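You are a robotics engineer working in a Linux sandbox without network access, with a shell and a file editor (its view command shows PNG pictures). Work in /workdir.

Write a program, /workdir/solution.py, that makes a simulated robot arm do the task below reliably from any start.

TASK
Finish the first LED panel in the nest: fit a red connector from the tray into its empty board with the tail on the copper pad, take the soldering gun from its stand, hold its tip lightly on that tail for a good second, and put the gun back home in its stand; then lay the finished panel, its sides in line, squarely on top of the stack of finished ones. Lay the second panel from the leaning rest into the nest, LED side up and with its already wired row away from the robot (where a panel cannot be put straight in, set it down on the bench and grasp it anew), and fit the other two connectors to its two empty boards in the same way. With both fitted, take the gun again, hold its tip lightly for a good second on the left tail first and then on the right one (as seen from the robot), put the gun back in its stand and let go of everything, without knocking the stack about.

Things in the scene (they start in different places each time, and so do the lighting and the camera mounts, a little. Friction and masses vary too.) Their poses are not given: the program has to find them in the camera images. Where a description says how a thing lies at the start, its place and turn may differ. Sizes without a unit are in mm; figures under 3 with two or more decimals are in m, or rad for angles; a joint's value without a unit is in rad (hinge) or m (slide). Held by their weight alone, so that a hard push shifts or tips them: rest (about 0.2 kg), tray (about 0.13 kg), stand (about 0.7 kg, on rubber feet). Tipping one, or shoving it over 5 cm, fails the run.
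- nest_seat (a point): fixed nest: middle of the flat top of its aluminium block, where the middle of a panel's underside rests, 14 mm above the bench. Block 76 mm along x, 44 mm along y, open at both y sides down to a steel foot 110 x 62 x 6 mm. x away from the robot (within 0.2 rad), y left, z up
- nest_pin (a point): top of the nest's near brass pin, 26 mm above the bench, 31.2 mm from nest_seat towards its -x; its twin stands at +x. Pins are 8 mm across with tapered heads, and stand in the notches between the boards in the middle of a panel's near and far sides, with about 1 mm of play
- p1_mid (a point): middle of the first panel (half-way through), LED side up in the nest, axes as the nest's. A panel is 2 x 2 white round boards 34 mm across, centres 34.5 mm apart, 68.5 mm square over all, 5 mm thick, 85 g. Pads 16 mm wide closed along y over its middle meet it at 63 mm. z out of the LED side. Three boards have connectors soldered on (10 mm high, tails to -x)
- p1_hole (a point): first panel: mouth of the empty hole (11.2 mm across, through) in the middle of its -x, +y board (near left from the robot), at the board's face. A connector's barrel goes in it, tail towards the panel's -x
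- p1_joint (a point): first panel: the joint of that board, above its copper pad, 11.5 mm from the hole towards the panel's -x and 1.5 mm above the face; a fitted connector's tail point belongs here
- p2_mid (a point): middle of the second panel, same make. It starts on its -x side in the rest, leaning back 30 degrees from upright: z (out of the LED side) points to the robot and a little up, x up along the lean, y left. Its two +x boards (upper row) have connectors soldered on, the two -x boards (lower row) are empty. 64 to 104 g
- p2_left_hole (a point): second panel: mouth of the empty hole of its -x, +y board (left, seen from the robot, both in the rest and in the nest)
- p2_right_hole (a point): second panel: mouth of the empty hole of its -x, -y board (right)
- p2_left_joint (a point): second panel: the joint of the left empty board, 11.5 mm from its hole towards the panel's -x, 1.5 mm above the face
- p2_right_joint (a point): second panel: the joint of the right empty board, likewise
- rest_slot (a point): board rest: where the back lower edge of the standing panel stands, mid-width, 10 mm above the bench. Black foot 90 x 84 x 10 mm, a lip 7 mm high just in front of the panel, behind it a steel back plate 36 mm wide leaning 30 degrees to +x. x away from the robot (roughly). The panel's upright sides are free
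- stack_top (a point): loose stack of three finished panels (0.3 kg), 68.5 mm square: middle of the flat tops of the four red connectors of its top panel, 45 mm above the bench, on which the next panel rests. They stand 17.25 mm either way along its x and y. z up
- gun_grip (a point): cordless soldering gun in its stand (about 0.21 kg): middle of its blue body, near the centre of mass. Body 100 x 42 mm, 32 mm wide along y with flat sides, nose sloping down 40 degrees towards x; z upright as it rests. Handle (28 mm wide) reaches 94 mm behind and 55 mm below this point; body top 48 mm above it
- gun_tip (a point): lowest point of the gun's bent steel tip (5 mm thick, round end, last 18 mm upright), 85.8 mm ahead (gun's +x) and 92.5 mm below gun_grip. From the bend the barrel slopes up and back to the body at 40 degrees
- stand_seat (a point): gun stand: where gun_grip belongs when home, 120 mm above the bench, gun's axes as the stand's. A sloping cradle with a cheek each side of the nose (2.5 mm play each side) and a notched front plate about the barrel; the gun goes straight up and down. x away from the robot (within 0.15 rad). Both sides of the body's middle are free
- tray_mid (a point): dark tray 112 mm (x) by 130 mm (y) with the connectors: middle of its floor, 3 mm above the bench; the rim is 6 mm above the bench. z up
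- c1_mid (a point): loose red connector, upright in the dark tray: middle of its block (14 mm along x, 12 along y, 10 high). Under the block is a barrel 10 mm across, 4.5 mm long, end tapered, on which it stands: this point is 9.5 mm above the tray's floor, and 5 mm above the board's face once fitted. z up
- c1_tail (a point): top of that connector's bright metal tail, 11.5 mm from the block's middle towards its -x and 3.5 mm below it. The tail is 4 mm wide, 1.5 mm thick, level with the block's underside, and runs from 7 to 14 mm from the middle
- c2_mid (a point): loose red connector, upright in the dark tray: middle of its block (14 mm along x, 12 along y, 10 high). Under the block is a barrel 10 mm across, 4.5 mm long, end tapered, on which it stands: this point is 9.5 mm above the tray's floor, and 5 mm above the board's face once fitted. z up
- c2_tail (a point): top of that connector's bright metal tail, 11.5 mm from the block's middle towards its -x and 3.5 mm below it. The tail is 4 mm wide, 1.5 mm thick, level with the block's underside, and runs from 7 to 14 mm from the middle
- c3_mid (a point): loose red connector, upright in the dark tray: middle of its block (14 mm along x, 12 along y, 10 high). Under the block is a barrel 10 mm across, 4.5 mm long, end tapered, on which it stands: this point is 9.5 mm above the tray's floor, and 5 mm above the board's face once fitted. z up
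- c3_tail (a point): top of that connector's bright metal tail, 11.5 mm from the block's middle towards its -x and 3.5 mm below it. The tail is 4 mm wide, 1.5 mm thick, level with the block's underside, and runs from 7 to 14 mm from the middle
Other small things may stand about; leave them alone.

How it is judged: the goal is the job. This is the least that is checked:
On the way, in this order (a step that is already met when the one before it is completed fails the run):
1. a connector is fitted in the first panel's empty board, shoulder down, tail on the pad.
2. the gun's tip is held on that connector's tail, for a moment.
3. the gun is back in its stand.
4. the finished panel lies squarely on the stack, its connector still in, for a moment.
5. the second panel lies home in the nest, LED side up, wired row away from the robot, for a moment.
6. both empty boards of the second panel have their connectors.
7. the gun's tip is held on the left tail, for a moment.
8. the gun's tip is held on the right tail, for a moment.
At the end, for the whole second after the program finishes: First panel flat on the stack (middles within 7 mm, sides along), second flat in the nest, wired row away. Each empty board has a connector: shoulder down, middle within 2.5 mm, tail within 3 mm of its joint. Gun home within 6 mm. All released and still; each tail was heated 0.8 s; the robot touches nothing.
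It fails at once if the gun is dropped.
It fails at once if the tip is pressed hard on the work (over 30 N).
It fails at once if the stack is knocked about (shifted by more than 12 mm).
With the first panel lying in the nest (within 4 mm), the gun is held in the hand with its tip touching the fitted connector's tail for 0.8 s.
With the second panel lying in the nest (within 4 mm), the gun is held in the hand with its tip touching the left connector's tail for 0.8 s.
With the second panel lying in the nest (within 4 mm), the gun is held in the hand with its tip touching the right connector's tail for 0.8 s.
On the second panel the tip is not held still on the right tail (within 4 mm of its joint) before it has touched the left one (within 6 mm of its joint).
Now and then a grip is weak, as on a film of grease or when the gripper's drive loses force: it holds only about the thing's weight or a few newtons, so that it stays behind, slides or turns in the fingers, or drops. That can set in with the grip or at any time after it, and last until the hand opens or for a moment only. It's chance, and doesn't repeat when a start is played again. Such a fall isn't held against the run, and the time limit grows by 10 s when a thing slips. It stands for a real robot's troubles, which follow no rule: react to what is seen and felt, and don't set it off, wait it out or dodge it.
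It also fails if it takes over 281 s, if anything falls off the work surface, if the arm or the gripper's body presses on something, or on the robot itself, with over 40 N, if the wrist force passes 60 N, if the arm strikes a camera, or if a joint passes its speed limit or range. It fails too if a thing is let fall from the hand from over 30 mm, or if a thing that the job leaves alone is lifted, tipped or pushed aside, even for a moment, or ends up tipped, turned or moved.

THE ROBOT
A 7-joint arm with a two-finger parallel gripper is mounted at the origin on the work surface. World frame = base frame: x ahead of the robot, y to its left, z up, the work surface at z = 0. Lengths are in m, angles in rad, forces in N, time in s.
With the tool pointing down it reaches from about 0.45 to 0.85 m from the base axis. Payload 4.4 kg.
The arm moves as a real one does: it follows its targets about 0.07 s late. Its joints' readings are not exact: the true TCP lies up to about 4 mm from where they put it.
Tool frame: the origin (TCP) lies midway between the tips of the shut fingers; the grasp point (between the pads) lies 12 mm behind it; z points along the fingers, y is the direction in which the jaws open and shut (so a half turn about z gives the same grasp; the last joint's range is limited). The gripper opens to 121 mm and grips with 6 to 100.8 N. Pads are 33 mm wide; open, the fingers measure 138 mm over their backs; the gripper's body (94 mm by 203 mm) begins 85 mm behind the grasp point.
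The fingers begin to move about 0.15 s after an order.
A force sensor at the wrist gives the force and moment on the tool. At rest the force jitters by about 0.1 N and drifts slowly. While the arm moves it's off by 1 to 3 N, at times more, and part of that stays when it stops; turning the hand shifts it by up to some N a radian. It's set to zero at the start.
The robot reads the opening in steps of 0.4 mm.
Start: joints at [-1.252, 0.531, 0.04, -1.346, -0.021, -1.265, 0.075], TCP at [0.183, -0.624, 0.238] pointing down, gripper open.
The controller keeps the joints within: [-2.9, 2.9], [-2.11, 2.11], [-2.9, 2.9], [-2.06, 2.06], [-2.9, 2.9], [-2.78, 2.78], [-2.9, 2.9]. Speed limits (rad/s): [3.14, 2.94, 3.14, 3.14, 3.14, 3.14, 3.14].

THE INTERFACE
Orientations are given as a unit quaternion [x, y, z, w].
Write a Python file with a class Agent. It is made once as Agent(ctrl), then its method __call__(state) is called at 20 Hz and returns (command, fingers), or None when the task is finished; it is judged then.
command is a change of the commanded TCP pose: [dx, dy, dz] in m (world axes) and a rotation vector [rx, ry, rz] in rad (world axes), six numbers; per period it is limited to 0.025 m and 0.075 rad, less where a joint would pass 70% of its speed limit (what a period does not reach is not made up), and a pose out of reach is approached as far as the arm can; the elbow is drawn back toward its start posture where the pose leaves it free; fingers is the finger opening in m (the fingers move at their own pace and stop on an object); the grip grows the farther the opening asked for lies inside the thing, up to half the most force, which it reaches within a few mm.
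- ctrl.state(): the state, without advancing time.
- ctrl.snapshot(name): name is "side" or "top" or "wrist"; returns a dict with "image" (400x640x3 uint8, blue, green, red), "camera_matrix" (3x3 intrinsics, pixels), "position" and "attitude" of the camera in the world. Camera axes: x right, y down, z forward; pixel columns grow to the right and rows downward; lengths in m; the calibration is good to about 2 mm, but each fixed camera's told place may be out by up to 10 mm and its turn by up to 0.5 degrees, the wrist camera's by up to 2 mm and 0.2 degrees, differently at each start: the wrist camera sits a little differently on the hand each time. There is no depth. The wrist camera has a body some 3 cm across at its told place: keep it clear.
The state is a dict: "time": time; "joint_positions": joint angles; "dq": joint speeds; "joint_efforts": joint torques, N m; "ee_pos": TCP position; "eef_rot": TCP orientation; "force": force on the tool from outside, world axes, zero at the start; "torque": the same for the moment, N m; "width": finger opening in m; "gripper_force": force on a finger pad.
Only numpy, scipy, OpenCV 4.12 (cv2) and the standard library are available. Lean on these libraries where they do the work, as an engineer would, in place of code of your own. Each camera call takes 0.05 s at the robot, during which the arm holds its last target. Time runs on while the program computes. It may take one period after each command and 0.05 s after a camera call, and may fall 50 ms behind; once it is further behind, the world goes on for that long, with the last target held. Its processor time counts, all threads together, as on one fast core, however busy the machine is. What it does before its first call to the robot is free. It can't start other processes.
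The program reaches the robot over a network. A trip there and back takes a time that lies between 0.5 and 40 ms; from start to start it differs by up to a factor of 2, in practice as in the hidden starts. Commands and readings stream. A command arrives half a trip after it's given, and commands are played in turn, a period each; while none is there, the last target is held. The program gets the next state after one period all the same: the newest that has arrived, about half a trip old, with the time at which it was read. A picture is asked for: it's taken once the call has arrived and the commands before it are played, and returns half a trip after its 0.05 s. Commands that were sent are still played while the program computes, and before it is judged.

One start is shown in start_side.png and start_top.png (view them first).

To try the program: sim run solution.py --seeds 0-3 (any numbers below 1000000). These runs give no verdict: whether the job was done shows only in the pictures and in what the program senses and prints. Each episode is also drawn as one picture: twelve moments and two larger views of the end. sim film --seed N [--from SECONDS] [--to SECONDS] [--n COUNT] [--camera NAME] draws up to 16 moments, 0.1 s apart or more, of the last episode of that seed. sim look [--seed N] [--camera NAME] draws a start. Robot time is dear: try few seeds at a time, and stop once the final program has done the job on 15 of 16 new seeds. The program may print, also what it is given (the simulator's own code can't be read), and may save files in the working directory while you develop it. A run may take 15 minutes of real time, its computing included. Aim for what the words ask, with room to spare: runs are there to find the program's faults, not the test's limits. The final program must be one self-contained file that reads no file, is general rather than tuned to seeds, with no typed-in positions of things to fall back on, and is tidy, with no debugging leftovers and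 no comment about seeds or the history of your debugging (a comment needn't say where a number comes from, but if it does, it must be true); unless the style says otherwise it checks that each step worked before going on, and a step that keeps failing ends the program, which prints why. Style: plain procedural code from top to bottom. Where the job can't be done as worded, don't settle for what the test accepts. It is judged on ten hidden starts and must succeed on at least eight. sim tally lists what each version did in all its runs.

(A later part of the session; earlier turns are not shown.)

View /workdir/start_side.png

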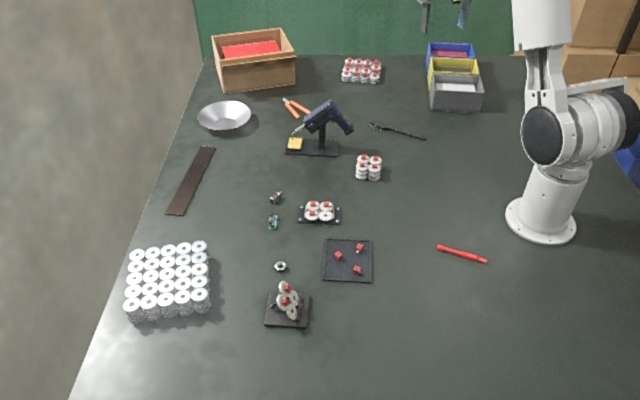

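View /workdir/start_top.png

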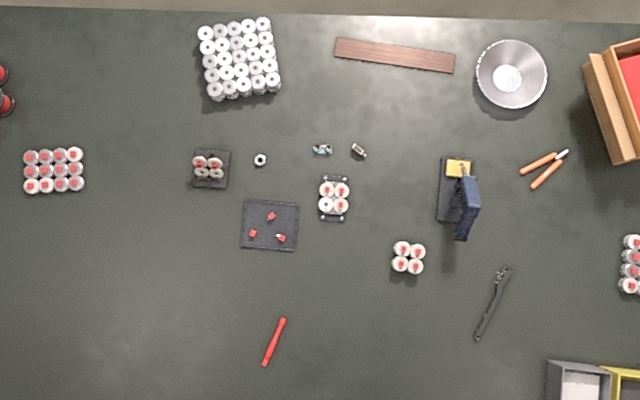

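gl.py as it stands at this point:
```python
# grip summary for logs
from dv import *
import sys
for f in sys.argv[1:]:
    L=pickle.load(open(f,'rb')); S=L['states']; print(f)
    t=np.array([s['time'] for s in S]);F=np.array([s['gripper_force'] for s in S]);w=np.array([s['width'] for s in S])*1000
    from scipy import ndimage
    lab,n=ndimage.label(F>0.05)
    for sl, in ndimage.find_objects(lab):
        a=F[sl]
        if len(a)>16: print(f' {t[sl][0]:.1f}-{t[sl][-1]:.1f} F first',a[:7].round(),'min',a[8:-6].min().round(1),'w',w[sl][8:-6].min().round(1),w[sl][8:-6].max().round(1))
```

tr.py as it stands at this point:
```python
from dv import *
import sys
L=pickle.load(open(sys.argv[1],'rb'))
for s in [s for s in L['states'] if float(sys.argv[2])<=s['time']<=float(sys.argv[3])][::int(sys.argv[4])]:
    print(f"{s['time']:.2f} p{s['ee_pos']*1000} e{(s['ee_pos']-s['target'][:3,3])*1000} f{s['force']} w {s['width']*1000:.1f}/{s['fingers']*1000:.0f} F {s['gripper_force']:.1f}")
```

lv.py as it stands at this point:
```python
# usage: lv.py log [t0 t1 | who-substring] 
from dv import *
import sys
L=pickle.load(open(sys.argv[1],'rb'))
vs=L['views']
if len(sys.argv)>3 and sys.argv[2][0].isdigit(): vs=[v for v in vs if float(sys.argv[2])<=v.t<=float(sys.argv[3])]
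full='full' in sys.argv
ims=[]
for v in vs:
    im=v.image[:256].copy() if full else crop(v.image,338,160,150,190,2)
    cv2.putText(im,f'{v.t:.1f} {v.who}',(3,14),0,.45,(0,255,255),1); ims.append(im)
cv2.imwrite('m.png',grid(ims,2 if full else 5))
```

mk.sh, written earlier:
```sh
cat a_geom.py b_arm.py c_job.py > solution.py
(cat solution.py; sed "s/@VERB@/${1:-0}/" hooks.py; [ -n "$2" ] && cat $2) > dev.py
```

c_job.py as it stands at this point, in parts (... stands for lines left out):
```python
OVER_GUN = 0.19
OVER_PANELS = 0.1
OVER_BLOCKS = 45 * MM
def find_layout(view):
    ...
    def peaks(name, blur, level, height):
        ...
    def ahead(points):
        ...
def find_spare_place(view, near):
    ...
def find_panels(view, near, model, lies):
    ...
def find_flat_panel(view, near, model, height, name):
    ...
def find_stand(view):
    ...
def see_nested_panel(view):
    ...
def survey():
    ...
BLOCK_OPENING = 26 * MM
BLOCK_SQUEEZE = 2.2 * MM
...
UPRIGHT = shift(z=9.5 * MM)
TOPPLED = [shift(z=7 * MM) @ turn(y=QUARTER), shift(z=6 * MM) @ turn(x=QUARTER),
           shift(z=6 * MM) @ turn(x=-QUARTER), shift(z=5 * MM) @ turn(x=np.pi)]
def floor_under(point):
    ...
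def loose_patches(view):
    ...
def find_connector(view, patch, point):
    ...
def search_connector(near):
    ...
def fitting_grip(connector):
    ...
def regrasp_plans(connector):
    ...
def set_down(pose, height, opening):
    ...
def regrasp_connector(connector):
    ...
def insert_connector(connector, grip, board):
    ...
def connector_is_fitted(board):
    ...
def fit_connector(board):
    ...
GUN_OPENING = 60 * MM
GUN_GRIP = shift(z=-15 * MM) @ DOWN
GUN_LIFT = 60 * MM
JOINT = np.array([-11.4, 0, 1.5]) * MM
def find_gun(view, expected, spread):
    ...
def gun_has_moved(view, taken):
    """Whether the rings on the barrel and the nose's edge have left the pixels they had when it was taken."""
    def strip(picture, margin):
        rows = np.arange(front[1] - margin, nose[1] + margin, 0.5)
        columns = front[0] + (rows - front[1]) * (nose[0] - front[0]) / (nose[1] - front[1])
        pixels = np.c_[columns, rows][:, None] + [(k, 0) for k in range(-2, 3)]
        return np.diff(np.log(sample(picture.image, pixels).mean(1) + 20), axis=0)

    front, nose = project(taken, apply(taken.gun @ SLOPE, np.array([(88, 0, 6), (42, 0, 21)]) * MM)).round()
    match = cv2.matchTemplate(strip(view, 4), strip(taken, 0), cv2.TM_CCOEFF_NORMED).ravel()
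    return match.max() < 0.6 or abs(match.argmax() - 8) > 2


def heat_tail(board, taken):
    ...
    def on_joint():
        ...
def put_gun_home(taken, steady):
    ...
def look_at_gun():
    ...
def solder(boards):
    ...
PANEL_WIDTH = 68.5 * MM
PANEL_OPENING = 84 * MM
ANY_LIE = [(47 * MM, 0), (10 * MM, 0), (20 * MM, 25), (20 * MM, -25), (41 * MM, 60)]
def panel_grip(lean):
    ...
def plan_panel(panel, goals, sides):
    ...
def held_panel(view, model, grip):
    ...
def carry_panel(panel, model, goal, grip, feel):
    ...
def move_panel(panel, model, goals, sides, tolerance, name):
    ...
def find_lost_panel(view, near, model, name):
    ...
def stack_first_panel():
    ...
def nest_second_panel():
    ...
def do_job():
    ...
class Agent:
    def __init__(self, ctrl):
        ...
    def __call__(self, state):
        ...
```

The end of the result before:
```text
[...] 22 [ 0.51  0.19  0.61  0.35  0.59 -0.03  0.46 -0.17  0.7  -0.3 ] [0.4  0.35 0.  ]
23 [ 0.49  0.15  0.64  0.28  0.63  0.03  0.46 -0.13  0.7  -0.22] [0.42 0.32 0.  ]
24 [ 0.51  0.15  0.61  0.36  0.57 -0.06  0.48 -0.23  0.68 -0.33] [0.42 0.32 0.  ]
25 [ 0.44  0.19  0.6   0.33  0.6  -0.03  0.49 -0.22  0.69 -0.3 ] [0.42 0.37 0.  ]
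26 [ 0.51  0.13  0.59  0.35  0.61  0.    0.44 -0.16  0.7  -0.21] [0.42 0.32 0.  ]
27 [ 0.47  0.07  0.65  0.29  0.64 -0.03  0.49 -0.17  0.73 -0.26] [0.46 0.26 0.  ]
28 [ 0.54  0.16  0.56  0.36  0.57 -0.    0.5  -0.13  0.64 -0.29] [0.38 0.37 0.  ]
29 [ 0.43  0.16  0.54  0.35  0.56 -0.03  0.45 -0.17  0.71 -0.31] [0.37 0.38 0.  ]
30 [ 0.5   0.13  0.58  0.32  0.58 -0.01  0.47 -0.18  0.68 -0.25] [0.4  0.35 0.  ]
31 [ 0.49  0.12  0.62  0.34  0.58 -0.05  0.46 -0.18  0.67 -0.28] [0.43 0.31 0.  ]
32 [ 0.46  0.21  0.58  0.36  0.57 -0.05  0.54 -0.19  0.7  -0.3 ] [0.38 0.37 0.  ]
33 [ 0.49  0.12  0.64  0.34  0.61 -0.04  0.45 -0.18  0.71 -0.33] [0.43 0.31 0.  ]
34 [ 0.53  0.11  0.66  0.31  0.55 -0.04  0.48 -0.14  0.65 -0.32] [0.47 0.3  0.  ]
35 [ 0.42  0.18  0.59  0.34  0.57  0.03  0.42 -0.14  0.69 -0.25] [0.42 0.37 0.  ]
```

```bash
cd /workdir; sed -i 's/match.max() < 0.6 or/match.max() < 0.5 or/' c_job.py; sh mk.sh 1; time (sim run dev.py --seeds 25,35,19,34 > out.txt); cat out.txt; python3 gl.py $(grep -o 'd/log\S*' out.txt)
```

```text
seed 25: ran (113.18 s, 0.97 s of it while the program computed)
  peaks (forces smoothed over 0.04 s; joint_speed as a share of its limit): {'wrist_N': 38.88, 'joint_speed': 0.51}
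  printed:
    18.8 grasp w=11.3 F=50.4 q=[ 0.51  0.58 -0.02 -2.    0.1  -0.6  -2.2 ]
    26.2 lower seat:471 dz=-0.5 f=[-0.67  0.32  5.09]
    28.2 connector_is_fitted:771 q=1.00 d=[-0.04  0.14  0.  ] [0.   0.   0.12]
    31.4 look_at_gun:867 q=0.77 d=[-0.39 -0.79 -0.37] [-0.    0.13  0.44]
    33.6 grasp w=31.8 F=50.4 q=[-0.42  0.67 -0.03 -1.47  0.02 -1.   -0.6 ]
    33.6 solder:885 q=0.70 d=[-0.46  0.13 -0.08] [-0.    0.36  0.11]
       match 1.00 0
       match 0.99 0
    41.0 lower heat_tail:836 dz=-0.3 f=[-0.54  0.73  1.95]
       match 0.98 0
       match 1.00 0
    49.6 lower put_gun_home:858 dz=0.1 f=[-2.13  0.64  5.24]
    51.3 look_at_gun:867 q=0.76 d=[-0.29 -0.11 -0.49] [0.   0.17 0.33]
    plan [564.38 -20.5   15.6 ] [0.   0.   0.76] -> [370.38 386.15   1.39] [46.19 -0.    0.  ] [ 5.7 69.4]
    54.9 carry_panel:940 q=0.86 d=[ 0.49 -1.13  0.04] [-0.26 -0.27 -0.03]
    57.0 grasp w=66.3 F=50.1 q=[ 0.06  0.66 -0.04 -1.82  0.04 -0.66 -0.01]
    62.0 held_panel:933 q=0.85 d=[-0.29  0.37  0.27] [-0.05  1.86  0.14]
    64.8 lower seat:471 dz=0.2 f=[-2.31 -0.8   7.92]
    67.8 move_panel:986 q=0.99 d=[0.79 3.   0.34] [-1.43 -0.82 -0.17]
    plan [368.76 388.8    1.73] [-1.02 -1.35 46.02] -> [370.38 386.15   1.39] [46.19  0.    0.41] [74.55 69.56]
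    70.8 carry_panel:940 q=0.86 d=[-0.81 -0.74  0.04] [0.07 0.07 0.18]
    74.3 lower grasp:484 dz=0.7 f=[-0.29 -0.02  4.25]
    74.9 grasp w=60.9 F=16.9 q=[ 0.96  0.65 -0.08 -1.89  0.05 -0.6   0.05]
    74.9 held_panel:933 q=0.72 d=[ 2.36 -2.29  1.35] [ 1.27 -0.04  0.87]
    A panel slipped.
    77.8 move_panel:986 q=0.98 d=[ 2.33 -0.42  0.19] [-1.23 -1.07  0.62]
    plan [372.29 387.54   1.58] [-0.73 -1.51 46.81] -> [370.38 386.15   1.39] [46.19 -0.    0.53] [70.52 69.44]
    80.0 carry_panel:940 q=0.86 d=[-0.88 -0.73  0.23] [0.03 0.19 0.2 ]
    84.3 lower grasp:484 dz=0.3 f=[-0.97 -0.13  7.  ]
    84.9 grasp w=65.2 F=49.7 q=[ 0.95  0.65 -0.08 -1.89  0.05 -0.59  0.02]
    89.3 lower seat:471 dz=1.3 f=[-0.62 -0.16  3.84]
    92.2 move_panel:986 q=0.97 d=[1.04 1.51 0.35] [-1.7   0.01 -0.38]
    plan [370.   387.95   1.74] [-1.61 -0.68 45.81] -> [370.38 386.15   1.39] [46.19  0.    0.  ] [73.31 70.04]
    94.5 carry_panel:940 q=0.84 d=[-0.88 -0.78 -0.38] [ 0.04 -0.12  0.21]
    98.5 lower grasp:484 dz=1.5 f=[-0.69 -0.55  8.61]
    99.1 grasp w=61.3 F=27.9 q=[ 0.96  0.65 -0.09 -1.89  0.04 -0.6   0.05]
    99.1 held_panel:933 q=0.71 d=[ 2.39 -2.54  1.65] [ 1.31 -1.18  0.09]
    A panel slipped.
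    102.0 move_panel:986 q=0.98 d=[ 2.04 -2.54  0.18] [-1.45 -0.25  0.07]
    plan [373.62 385.87   1.57] [-1.27 -0.82 46.26] -> [370.38 386.15   1.39] [46.19 -0.    0.12] [69.3  69.93]
    104.2 carry_panel:940 q=0.85 d=[-0.92 -0.78 -0.07] [ 0.   -0.01  0.23]
    108.3 lower grasp:484 dz=1.0 f=[-0.63 -0.7   5.96]
    108.9 grasp w=60.9 F=16.8 q=[ 0.95  0.65 -0.09 -1.89  0.05 -0.6   0.03]
    108.9 held_panel:933 q=0.61 d=[ 3.03 -2.85  2.18] [ 1.33 -2.02  0.32]
    A panel slipped.
    111.7 move_panel:986 q=0.98 d=[ 3.27 -6.66  0.2 ] [-1.27 -0.82  0.63]
    Stopped: the first panel cannot be laid in its place.
    d/log_4113_1980_1117.pkl
seed 35: ran (124.88 s, 1.29 s of it while the program computed)
  peaks (forces smoothed over 0.04 s; joint_speed as a share of its limit): {'wrist_N': 22.96, 'joint_speed': 0.42}
  printed:
    17.4 grasp w=11.3 F=50.4 q=[ 0.55  0.6  -0.08 -1.98  0.08 -0.57 -0.2 ]
    22.0 lower seat:471 dz=2.2 f=[-1.05 -0.14  4.69]
    24.1 connector_is_fitted:771 q=0.99 d=[0.19 0.44 0.  ] [ 0.    0.   -0.31]
    27.4 look_at_gun:867 q=0.57 d=[-1.17 -0.11 -0.61] [-0.   -0.42 -0.08]
    29.7 grasp w=31.8 F=50.4 q=[-0.3   0.65 -0.03 -1.5   0.02 -0.99 -0.3 ]
    29.7 solder:885 q=0.64 d=[-0.69  0.25 -0.05] [0.   0.1  0.08]
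       match 1.00 0
       match 0.98 0
    37.0 lower heat_tail:836 dz=1.2 f=[-0.2   0.26  1.3 ]
       match 0.95 0
       match 1.00 0
    45.7 lower put_gun_home:858 dz=0.2 f=[-2.51  0.24  3.01]
    47.2 look_at_gun:867 q=0.57 d=[-0.16  0.09 -0.63] [-0.   -0.49 -0.23]
    plan [561.75  52.28  14.3 ] [ 0.    0.   11.03] -> [416.18 370.55   0.38] [41.68  0.    0.  ] [ 5.32 31.15]
    50.2 carry_panel:940 q=0.82 d=[ 0.23 -1.49 -0.12] [-0.29 -0.02  0.07]
    52.9 grasp w=66.3 F=49.5 q=[ 0.18  0.66 -0.03 -1.82  0.02 -0.66 -0.05]
    52.9 held_panel:933 q=0.78 d=[-0.03  0.26  0.08] [-0.18  2.3  -0.08]
    56.9 held_panel:933 q=0.75 d=[-0.8   0.04 -2.12] [0.73 4.27 0.63]
    58.6 lower seat:471 dz=2.2 f=[-0.34 -0.38  4.1 ]
    61.5 move_panel:986 q=0.96 d=[ 0.15  1.72 -0.27] [-1.03 -0.83 -0.25]
    plan [415.15 371.94   0.11] [-0.69 -1.17 41.42] -> [ 411.76 -118.96   47.65] [-102.65   90.     20.48] [71.63  3.52]
    65.7 carry_panel:940 q=0.85 d=[-0.15 -3.74 -0.07] [0.21 0.49 0.14]
    69.0 lower grasp:484 dz=0.9 f=[-0.17  0.3   2.26]
    A panel slipped.
    74.7 move_panel:986 q=0.00 d=[-0.  0.  0.] [0. 0. 0.]
    plan [424.83 381.86  -0.09] [   1.94    0.02 -143.61] -> [ 411.76 -118.96   47.65] [ 77.35 -90.    20.78] [62.89  3.55]
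    79.2 carry_panel:940 q=0.89 d=[-0.06  3.2   0.72] [ 0.04 -0.65  0.29]
    82.7 lower grasp:484 dz=0.5 f=[-0.87  0.32  2.74]
    A panel slipped.
    88.4 move_panel:986 q=0.00 d=[ 0. -0.  0.] [0. 0. 0.]
    plan [434.82 391.3    0.62] [   0.82   -0.32 -148.46] -> [416.18 370.55   0.38] [41.68 90.    0.2 ] [15.77 29.27]
    91.4 carry_panel:940 q=0.86 d=[-1.61  0.78 -0.31] [ 0.05  0.07 -0.09]
    94.8 lower grasp:484 dz=1.5 f=[-1.51  0.12 11.24]
    95.5 grasp w=65.6 F=49.9 q=[ 0.87  0.72 -0.11 -1.75  0.11 -0.68  1.73]
    104.9 lower seat:471 dz=0.1 f=[-0.59 -0.31  3.72]
    109.6 move_panel:986 q=0.99 d=[-0.17  2.27 -0.04] [0.92 0.73 0.12]
    plan [414.54 372.13   0.33] [ 0.62  1.03 41.8 ] -> [416.18 370.55   0.38] [41.68 -0.    0.36] [31.96 33.18]
    112.1 carry_panel:940 q=0.87 d=[-0.77 -0.99 -0.44] [-0.09  0.07 -0.03]
    115.3 lower grasp:484 dz=1.8 f=[-1.47  0.23  5.83]
    116.0 grasp w=65.6 F=50.4 q=[ 0.85  0.68 -0.09 -1.82  0.11 -0.66 -0.04]
    116.0 held_panel:933 q=0.84 d=[ 0.12  0.34 -0.4 ] [ 0.03 -2.28 -0.18]
    117.8 held_panel:933 q=0.82 d=[ 0.03  0.31 -0.51] [ 0.03 -1.42 -0.17]
    120.6 lower seat:471 dz=-0.1 f=[-0.4  -0.19  3.26]
    123.5 move_panel:986 q=0.98 d=[ 0.71  1.83 -0.2 ] [ 1.12  0.84 -0.1 ]
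    Stopped: the first panel cannot be laid in its place.
    d/log_4176_1989_1235.pkl
seed 19: ran (131.75 s, 1.15 s of it while the program computed)
  peaks (forces smoothed over 0.04 s; joint_speed as a share of its limit): {'wrist_N': 32.64, 'joint_speed': 0.41}
  printed:
    8.9 calibrate_mount:309 q=0.80 d=[ 0.95 -0.35  0.03] [0. 0. 0.]
    16.7 grasp w=11.3 F=50.4 q=[ 0.63  0.59 -0.07 -2.    0.09 -0.61  0.17]
    22.5 lower seat:471 dz=-0.7 f=[-0.69 -0.02  4.97]
    24.6 connector_is_fitted:771 q=0.99 d=[-0.56  0.23  0.  ] [0.   0.   0.18]
    27.8 look_at_gun:867 q=0.78 d=[-0.2  -0.44  0.01] [-0.   -0.02  0.22]
    30.1 grasp w=31.8 F=50.4 q=[-0.4   0.67  0.01 -1.46 -0.01 -1.01 -0.38]
    30.1 solder:885 q=0.79 d=[-0.29  0.17 -0.04] [-0.    0.29  0.1 ]
       match 1.00 0
       match 0.43 -2
    The gun is not steady in the hand.
    38.9 find_gun:808 q=0.80 d=[ 0.12 -0.    0.81] [-0.    0.21  0.  ]
    45.0 lower put_gun_home:858 dz=-1.3 f=[-2.41  0.03  4.65]
    46.7 look_at_gun:867 q=0.83 d=[-0.29  0.31 -0.28] [ 0.    0.29 -0.15]
    49.1 grasp w=31.8 F=50.4 q=[-0.41  0.67  0.03 -1.46 -0.02 -1.01 -0.38]
    49.1 solder:885 q=0.80 d=[-0.66  0.16 -0.02] [0.   0.18 0.01]
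       match 1.00 0
       match 0.88 0
    57.3 lower heat_tail:836 dz=-0.0 f=[-0.54 -0.15  1.65]
       match 0.95 0
       match 0.98 0
    66.5 lower put_gun_home:858 dz=0.2 f=[-2.26  0.23  3.28]
    68.1 look_at_gun:867 q=0.82 d=[-0.42  0.09 -0.15] [ 0.    0.07 -0.06]
    plan [587.14  27.86  15.04] [ 0.    0.   -9.51] -> [355.17 375.03   0.74] [46.56 -0.    0.  ] [ 5.91 37.69]
    71.2 carry_panel:940 q=0.83 d=[ 0.35 -0.32  0.38] [-0.38 -0.13  0.01]
    74.0 grasp w=66.3 F=49.7 q=[ 0.14  0.69 -0.03 -1.75  0.02 -0.7   0.26]
    74.0 held_panel:933 q=0.84 d=[ 0.08  0.27 -0.08] [-0.07  0.15 -0.31]
    81.4 lower seat:471 dz=1.0 f=[-1.68 -0.44  7.26]
    84.4 move_panel:986 q=0.99 d=[1.11 1.69 0.62] [-1.14 -0.03 -0.44]
    plan [354.7  377.     1.35] [-1.06 -0.49 46.12] -> [355.17 375.03   0.74] [46.56  0.    0.02] [41.57 38.68]
    87.3 carry_panel:940 q=0.87 d=[-0.76 -0.82 -0.33] [ 0.07 -0.1   0.18]
    90.7 lower grasp:484 dz=1.6 f=[-1.12  0.06  7.37]
    91.3 grasp w=65.2 F=50.3 q=[ 0.97  0.63 -0.09 -1.94  0.06 -0.57  0.03]
    95.8 lower seat:471 dz=0.5 f=[-0.87 -0.14  3.44]
    98.8 move_panel:986 q=0.99 d=[0.88 0.1  0.63] [-0.9   0.1  -0.34]
    plan [355.7  375.74   1.37] [-0.89 -0.27 46.21] -> [355.17 375.03   0.74] [46.56  0.    0.05] [40.09 38.77]
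    101.1 carry_panel:940 q=0.86 d=[-0.79 -0.85 -0.57] [ 0.13 -0.14  0.16]
    104.3 lower grasp:484 dz=1.6 f=[-0.36 -0.31  4.84]
    104.9 grasp w=65.6 F=50.2 q=[ 0.96  0.63 -0.09 -1.94  0.07 -0.57  0.01]
    109.5 lower seat:471 dz=0.1 f=[-1.   -0.18  6.22]
    112.5 move_panel:986 q=0.99 d=[0.86 1.28 0.85] [-2.01 -0.21 -0.43]
    plan [354.83 376.53   1.58] [-1.81 -1.01 46.13] -> [355.17 375.03   0.74] [46.56  0.    0.11] [43.14 38.49]
    114.8 carry_panel:940 q=0.87 d=[-0.74 -0.84 -0.76] [ 0.03 -0.1   0.22]
    117.7 lower grasp:484 dz=2.8 f=[-0.3   0.11  2.78]
    118.4 grasp w=60.9 F=15.0 q=[ 0.99  0.63 -0.11 -1.94  0.05 -0.57  0.05]
    118.4 held_panel:933 q=0.77 d=[ 1.38 -2.26  1.55] [1.28 1.06 0.23]
    A panel slipped.
    121.3 move_panel:986 q=0.99 d=[ 1.52 -2.16  0.62] [-1.39 -0.49  0.09]
    plan [357.78 374.64   1.36] [-1.11 -1.02 46.64] -> [355.17 375.03   0.74] [46.56 -0.    0.24] [39.25 38.39]
    123.6 carry_panel:940 q=0.87 d=[-0.76 -0.81 -0.09] [0.08 0.01 0.17]
    126.8 lower grasp:484 dz=1.5 f=[-1.05 -0.87  9.1 ]
    127.4 grasp w=60.9 F=18.3 q=[ 0.97  0.63 -0.1  -1.94  0.06 -0.57  0.02]
    127.4 held_panel:933 q=0.77 d=[ 2.19 -2.46  1.58] [1.35 1.05 0.35]
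    A panel slipped.
    130.3 move_panel:986 q=0.99 d=[ 2.76 -5.73  0.64] [-1.22 -0.91  0.7 ]
    Stopped: the first panel cannot be laid in its place.
    d/log_4185_1936_1303.pkl
seed 34: ran (116.7 s, 1.76 s of it while the program computed)
  peaks (forces smoothed over 0.04 s; joint_speed as a share of its limit): {'wrist_N': 22.58, 'joint_speed': 0.41}
  printed:
    14.4 grasp w=11.3 F=50.4 q=[ 0.38  0.65 -0.21 -1.89  0.22 -0.62  0.73]
    19.6 lower seat:471 dz=0.1 f=[-0.17  0.42  6.24]
    21.9 connector_is_fitted:771 q=0.98 d=[-0.33  0.42  0.  ] [0.  0.  0.3]
    24.9 look_at_gun:867 q=0.73 d=[-0.19  0.59 -0.47] [ 0.   -0.11 -0.48]
    27.0 grasp w=31.8 F=50.3 q=[-0.46  0.67 -0.01 -1.47  0.01 -1.   -0.53]
    27.0 solder:885 q=0.63 d=[-0.14  0.24 -0.09] [-0.    0.27 -0.  ]
       match 0.99 0
       match 0.99 0
    35.4 lower heat_tail:836 dz=-0.5 f=[-0.09 -0.03  1.64]
       match 0.97 0
       match 0.99 0
    44.4 lower put_gun_home:858 dz=0.1 f=[-0.45  0.57  5.16]
    46.0 look_at_gun:867 q=0.61 d=[-0.1   0.58 -0.57] [ 0.    0.12 -1.06]
    plan [537.73 -21.92  15.78] [0.   0.   4.26] -> [436.99 307.21   1.58] [35.11  0.    0.  ] [ 5.7  80.82]
    49.0 carry_panel:940 q=0.84 d=[ 0.4  -0.83  0.26] [-0.37 -0.14 -0.05]
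    51.7 grasp w=66.3 F=49.8 q=[ 0.07  0.63 -0.05 -1.88  0.04 -0.62 -0.08]
    51.7 held_panel:933 q=0.85 d=[-0.1   0.32  0.02] [-0.11  0.99 -0.05]
    55.5 held_panel:933 q=0.80 d=[-0.12  0.34 -0.08] [-0.11  1.15 -0.17]
    57.8 lower seat:471 dz=0.1 f=[-2.38 -0.51  9.51]
    60.7 move_panel:986 q=0.98 d=[0.21 1.42 0.09] [-2.06 -0.21 -0.26]
    plan [436.35 308.49   1.67] [-1.93 -0.83 34.84] -> [436.99 307.21   1.58] [35.11 -0.    0.11] [83.55 81.25]
    63.5 carry_panel:940 q=0.84 d=[-0.23 -0.77 -0.12] [ 0.11 -0.05  0.14]
    67.0 lower grasp:484 dz=1.3 f=[-1.23 -0.81  6.06]
    A panel slipped.
    70.8 move_panel:986 q=0.11 d=[ 0.07 -0.78 -0.27] [-1.02  0.84 -1.03]
    plan [444.99 297.14   1.72] [-1.96 -0.11 35.2 ] -> [436.99 307.21   1.58] [35.11 -0.    0.24] [79.73 81.83]
    73.3 carry_panel:940 q=0.83 d=[-0.39 -0.79 -0.38] [ 0.06 -0.28  0.23]
    76.6 lower grasp:484 dz=1.3 f=[-0.63 -0.42  8.19]
    77.3 grasp w=60.9 F=15.8 q=[ 0.74  0.65 -0.09 -1.89  0.04 -0.6   0.02]
    77.3 held_panel:933 q=0.74 d=[ 1.78 -2.01  1.46] [ 1.11 -0.29  0.11]
    A panel slipped.
    80.0 move_panel:986 q=0.10 d=[ 0.17 -3.86 -0.79] [0.21 0.97 0.72]
    plan [447.42 294.93   1.79] [   1.03   -1.65 -144.19] -> [436.99 307.21   1.58] [35.11 90.    0.71] [52.69 61.82]
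    83.1 carry_panel:940 q=0.88 d=[-0.96  0.76  0.34] [-0.25  0.04  0.01]
    86.8 lower grasp:484 dz=0.3 f=[-0.17 -0.11  0.22]
    87.3 grasp w=65.6 F=50.0 q=[ 0.79  0.68 -0.19 -1.86  0.19 -0.61  1.43]
    87.3 held_panel:933 q=0.85 d=[-0.12  0.03 -0.07] [-0.48 -0.9   0.03]
    94.0 held_panel:933 q=0.80 d=[-0.28 -0.14  0.25] [-0.66 -0.63 -0.01]
    96.8 lower seat:471 dz=1.1 f=[-0.8   0.27  4.32]
    101.5 move_panel:986 q=0.96 d=[0.02 1.09 0.18] [0.53 0.9  0.03]
    plan [436.38 308.12   1.76] [ 0.24  1.03 35.13] -> [436.99 307.21   1.58] [35.11 -0.    0.45] [80.54 82.18]
    103.9 carry_panel:940 q=0.85 d=[-0.26 -0.57 -0.14] [-0.19 -0.06 -0.03]
    107.4 lower grasp:484 dz=0.5 f=[-0.3  -0.41  0.43]
    107.9 grasp w=66.0 F=50.5 q=[ 0.8   0.68 -0.17 -1.86  0.19 -0.63 -0.1 ]
    107.9 held_panel:933 q=0.82 d=[ 0.01  0.07 -0.86] [ 0.1  -2.09 -0.24]
    109.8 held_panel:933 q=0.82 d=[-0.    0.11 -0.82] [ 0.09 -1.63 -0.28]
    112.4 lower seat:471 dz=0.3 f=[-1.23 -0.38  4.7 ]
    115.3 move_panel:986 q=0.97 d=[0.19 0.88 0.17] [0.45 0.97 0.03]
    Stopped: the first panel cannot be laid in its place.
    d/log_5211_1213_1152.pkl
seed 19 drawn, picture: /workdir/pics/film_15_19.png
seed 25 drawn, picture: /workdir/pics/film_15_25.png
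seed 34 drawn, picture: /workdir/pics/film_15_34.png
seed 35 drawn, picture: /workdir/pics/film_15_35.png
4 run
d/log_4113_1980_1117.pkl
 18.5-26.6 F first [ 2. 49. 50. 50. 50. 50. 50.] min 50.4 w 11.3 11.3
 33.4-49.7 F first [50. 50. 50. 50. 50. 50. 50.] min 50.4 w 31.8 31.8
 56.8-65.6 F first [49. 50. 50. 50. 50. 50. 50.] min 9.2 w 66.3 69.8
 84.3-89.7 F first [3. 4. 3. 3. 2. 2. 2.] min 31.4 w 65.2 66.3
d/log_4176_1989_1235.pkl
 17.2-22.5 F first [50. 50. 50. 50. 50. 50. 50.] min 0.8 w 10.9 12.0
 29.5-45.8 F first [50. 50. 50. 50. 50. 50. 50.] min 50.4 w 31.8 31.8
 52.7-59.0 F first [11. 50. 50. 50. 50. 50. 50.] min 8.0 w 65.6 67.1
 69.4-70.9 F first [ 1. 40. 18. 13. 12. 11. 10.] min 8.9 w 60.5 77.2
 83.1-84.6 F first [ 2. 27. 14. 10.  9.  9.  8.] min 6.3 w 60.5 69.5
 95.2-105.3 F first [ 5. 50. 50. 50. 50. 50. 50.] min 49.9 w 65.6 65.6
 115.7-121.0 F first [ 8. 50. 50. 50. 50. 50. 50.] min 50.4 w 65.6 65.6
d/log_4185_1936_1303.pkl
 16.5-23.0 F first [50. 50. 50. 50. 50. 50. 50.] min 50.4 w 11.3 11.3
 29.9-45.2 F first [50. 50. 50. 50. 50. 50. 50.] min 15.8 w 31.8 31.8
 48.9-66.6 F first [50. 50. 50. 50. 50. 50. 50.] min 50.4 w 31.8 31.8
 73.7-82.2 F first [ 9. 50. 50. 50. 50. 50. 50.] min 49.7 w 66.3 66.3
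 91.1-96.2 F first [ 6. 50. 50. 50. 50. 50. 50.] min 50.3 w 65.2 65.2
 104.7-109.9 F first [ 6. 50. 50. 50. 50. 50. 50.] min 49.9 w 65.6 65.6
d/log_5211_1213_1152.pkl
 14.2-20.0 F first [44. 50. 50. 50. 50. 50. 50.] min 50.4 w 11.3 11.3
 26.8-44.5 F first [50. 50. 50. 50. 50. 50. 50.] min 50.3 w 31.8 31.8
 51.5-58.5 F first [ 8. 50. 50. 50. 50. 50. 50.] min 49.8 w 66.3 66.3
 67.4-68.9 F first [ 2. 34. 17. 11. 12. 12. 12.] min 2.9 w 60.5 69.8
 87.1-97.3 F first [ 5. 50. 50. 50. 50. 50. 50.] min 50.0 w 65.6 65.6
 107.6-112.9 F first [ 0.  0.  9. 51. 50. 51. 51.] min 50.4 w 66.0 66.0

real	3m10.619s
user	0m0.032s
sys	0m0.000s
```

```bash
cd /workdir; python3 tr.py d/log_4113* 74.1 75.4 1; echo; python3 tr.py d/log_4113* 84.1 85.2 1; echo;  python3 tr.py d/log_4113* 57 65.7 1 | awk '$NF<48'; echo; python3 tr.py d/log_4176* 17.4 22.5 1 | awk '$NF<48'; echo; python3 tr.py d/log_4176* 52.8 59 1 | awk '$NF<48';echo; python3 tr.py d/log_4185* 30 45.1 1 | awk '$NF<48'; python3 lv.py d/log_4185* 29 58; cp m.png m2.png;  python3 lv.py d/log_4113* 70 100
```

View /workdir/m.png

View /workdir/m2.png

```text
74.11 p[368.78 387.67   1.1 ] e[ 0.   -0.01  0.83] f[0.56 0.11 0.87] w 83.8/84 F 0.0
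74.16 p[368.76 387.65   0.91] e[-0.02 -0.03  0.84] f[0.42 0.3  0.76] w 83.8/84 F 0.0
74.21 p[368.77 387.69   0.69] e[-0.01  0.01  0.82] f[0.57 0.22 0.85] w 83.8/84 F 0.0
74.26 p[368.75 387.65   0.47] e[-0.03 -0.03  0.8 ] f[0.57 0.25 0.65] w 83.8/84 F 0.0
74.31 p[368.76 387.67   0.3 ] e[-0.02 -0.01  0.07] f[ 0.32 -0.03  4.5 ] w 83.8/84 F 2.0
74.36 p[368.79 387.64   0.25] e[ 0.01 -0.04 -0.55] f[0.22 0.3  7.72] w 84.2/84 F 3.4
74.41 p[368.81 387.67   0.3 ] e[ 0.03 -0.01 -0.49] f[0.51 0.65 5.19] w 84.2/61 F 2.3
74.46 p[368.75 387.64   0.38] e[-0.03 -0.04 -0.41] f[0.66 0.39 0.64] w 84.2/61 F 0.0
74.51 p[368.82 387.58   0.45] e[ 0.04 -0.1  -0.35] f[0.53 0.39 0.6 ] w 83.8/61 F 0.0
74.56 p[368.75 387.5    0.49] e[-0.02 -0.18 -0.31] f[0.63 0.26 0.74] w 83.8/61 F 0.0
74.61 p[368.57 387.39   0.45] e[-0.21 -0.29 -0.34] f[0.6  0.16 0.57] w 80.3/61 F 0.0
74.66 p[368.53 387.33   0.51] e[-0.25 -0.35 -0.28] f[0.58 0.34 0.65] w 73.7/61 F 0.0
74.71 p[368.54 387.28   0.62] e[-0.24 -0.4  -0.18] f[ 0.2   0.55 -0.04] w 66.3/61 F 26.2
74.76 p[368.66 387.64   1.27] e[-0.02 -0.04  0.47] f[-5.83  1.33 42.49] w 63.2/61 F 41.9
74.81 p[369.32 388.25   2.46] e[0.69 0.57 1.67] f[-3.58  0.31 29.72] w 61.7/61 F 17.9
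74.86 p[369.62 388.37   2.96] e[1.01 0.69 2.17] f[-2.01  0.52 17.89] w 60.9/61 F 15.7
74.91 p[369.62 388.37   2.95] e[1.01 0.69 2.02] f[-1.14 -0.01 17.19] w 60.9/61 F 16.9
75.02 p[369.57 388.35   2.95] e[0.96 0.67 1.22] f[-1.11  0.22 17.01] w 60.9/61 F 17.2
75.07 p[369.57 388.37   2.97] e[ 0.97  0.69 -0.63] f[-1.1   0.24 16.47] w 60.9/61 F 16.9
75.12 p[369.51 388.42   3.21] e[ 0.9   0.74 -3.43] f[1.02 1.85 7.03] w 60.9/61 F 8.0
75.17 p[368.82 387.99   3.95] e[ 0.21  0.31 -2.68] f[0.88 0.52 0.12] w 60.5/84 F 0.0
75.22 p[367.93 387.13   5.55] e[-0.68 -0.55 -1.09] f[0.23 0.25 0.69] w 60.5/84 F 0.0
75.27 p[367.81 387.06   6.81] e[-0.8  -0.62  0.17] f[0.83 0.29 0.95] w 60.5/84 F 0.0
75.32 p[367.89 387.18   7.22] e[-0.72 -0.5   0.58] f[0.87 0.16 0.67] w 60.5/84 F 0.0
75.37 p[367.94 387.14   7.24] e[-0.67 -0.54  0.6 ] f[ 0.75 -0.07  0.29] w 64.0/84 F 0.0

84.12 p[372.48 386.19   0.73] e[ 0.23 -0.19  0.44] f[0.2  0.15 0.59] w 83.8/84 F 0.0
84.17 p[372.43 386.13   0.49] e[ 0.18 -0.25  0.4 ] f[0.01 0.2  0.88] w 83.8/84 F 0.0
84.22 p[372.49 386.14   0.27] e[ 0.23 -0.24  0.38] f[0.27 0.28 0.61] w 83.8/84 F 0.0
84.27 p[372.41 386.16   0.1 ] e[ 0.16 -0.22 -0.15] f[-0.4  -0.02  7.39] w 83.8/84 F 3.4
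84.32 p[372.45 386.14   0.14] e[ 0.19 -0.25 -0.46] f[-0.2   0.24  7.96] w 83.8/84 F 3.8
84.37 p[372.46 386.12   0.14] e[ 0.2  -0.27 -0.46] f[0.3  0.51 6.77] w 83.8/61 F 3.1
84.42 p[372.45 386.16   0.15] e[ 0.19 -0.22 -0.45] f[0.73 0.64 5.8 ] w 83.8/61 F 2.6
84.47 p[372.41 386.15   0.14] e[ 0.16 -0.24 -0.46] f[0.82 0.78 5.18] w 83.8/61 F 2.4
84.52 p[372.45 386.15   0.18] e[ 0.2  -0.24 -0.41] f[0.98 0.9  4.74] w 83.8/61 F 2.2
84.57 p[372.06 386.4    0.11] e[-0.18  0.02 -0.49] f[-1.42  1.87  3.35] w 80.3/61 F 1.5
84.62 p[371.93 386.48   0.09] e[-0.32  0.1  -0.51] f[0.31 0.44 0.39] w 73.7/61 F 0.1
84.67 p[371.94 386.52   0.13] e[-0.31  0.13 -0.47] f[0.12 0.57 0.39] w 66.3/61 F 31.4
84.72 p[371.94 386.5    0.11] e[-0.3   0.12 -0.49] f[0.22 0.35 0.36] w 65.6/61 F 49.8
84.77 p[371.9  386.53   0.13] e[-0.35  0.14 -0.46] f[0.34 0.1  0.44] w 65.6/61 F 49.8
84.82 p[371.84 386.5    0.09] e[-0.41  0.12 -0.51] f[0.16 0.3  0.34] w 65.6/61 F 49.8
84.87 p[371.85 386.56   0.15] e[-0.4   0.18 -0.58] f[ 0.25  0.38 -0.27] w 65.2/61 F 49.7
84.97 p[371.7  386.42   0.13] e[-0.55  0.04 -1.35] f[ 0.16  0.4  -0.6 ] w 65.2/61 F 49.7
85.02 p[371.7  386.26   0.26] e[-0.55 -0.12 -2.95] f[ 0.24  0.49 -0.77] w 65.2/61 F 49.7
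85.07 p[371.52 385.99   0.7 ] e[-0.73 -0.39 -5.35] f[-0.05  0.45 -1.3 ] w 65.2/61 F 49.7
85.12 p[371.4  385.8    2.05] e[-0.85 -0.59 -7.84] f[ 0.29  0.21 -1.41] w 65.2/61 F 49.7
85.17 p[371.43 385.74   4.51] e[-0.81 -0.64 -9.96] f[ 0.33 -0.   -1.27] w 65.2/61 F 49.7

65.28 p[369.77 387.81  -0.81] e[-0.88  1.17  0.46] f[-13.17   8.68  19.  ] w 69.8/84 F 9.2
65.33 p[367.64 389.9   -0.7 ] e[-3.01  3.26  0.56] f[-27.07  15.73  33.41] w 76.0/84 F 16.6
65.38 p[365.86 391.65  -0.55] e[-4.79  5.01  0.72] f[-23.28  11.69  28.06] w 81.1/84 F 13.6
65.42 p[365.19 392.15  -0.55] e[-5.45  5.52  0.71] f[-23.69  11.38  28.86] w 82.6/84 F 14.4
65.47 p[364.91 392.36  -0.56] e[-5.73  5.72  0.55] f[-21.73  10.    28.94] w 83.4/84 F 14.4
65.53 p[364.84 392.39  -0.55] e[-5.8   5.76 -0.45] f[-22.35  10.52  28.09] w 83.8/84 F 14.1
65.58 p[364.86 392.36  -0.52] e[-5.78  5.73 -2.85] f[-21.73  11.69  22.69] w 83.8/84 F 11.4
65.62 p[367.33 390.37  -0.18] e[-3.31  3.74 -6.65] f[0.74 0.09 0.52] w 83.8/84 F 0.0
65.67 p[370.62 387.18   1.17] e[ -0.02   0.54 -11.23] f[ 2.   -0.11 -0.9 ] w 83.8/84 F 0.0

19.13 p[528.83  79.39  37.47] e[-5.84  8.81 -0.4 ] f[1.38 1.81 0.03] w 11.6/10 F 21.1
19.18 p[531.77  74.4   37.44] e[-4.51  6.55 -0.44] f[ 1.49 -0.19 -0.56] w 12.0/10 F 3.9
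19.23 p[534.17  70.51  37.43] e[-3.16  4.47 -0.44] f[ 0.94  0.86 -0.47] w 12.0/10 F 1.0
19.28 p[535.91  67.66  37.46] e[-2.01  2.62 -0.42] f[ 1.26  0.54 -0.66] w 12.0/10 F 0.8
19.33 p[537.05  65.87  37.47] e[-1.1   1.22 -0.41] f[ 1.55  1.3  -0.53] w 11.3/10 F 43.1

54.00 p[557.5   60.06  32.84] e[  4.65 -11.4   -0.9 ] f[ 1.65 -0.75 -0.53] w 67.1/61 F 12.7
54.05 p[555.69  63.9   32.94] e[  5.51 -13.4   -0.8 ] f[ 1.33  0.04 -0.95] w 67.1/61 F 8.0

32.11 p[ 596.41 -286.12  174.81] e[ 2.87 -9.23 -0.12] f[-1.31 -0.86 -1.97] w 31.8/25 F 15.8
```

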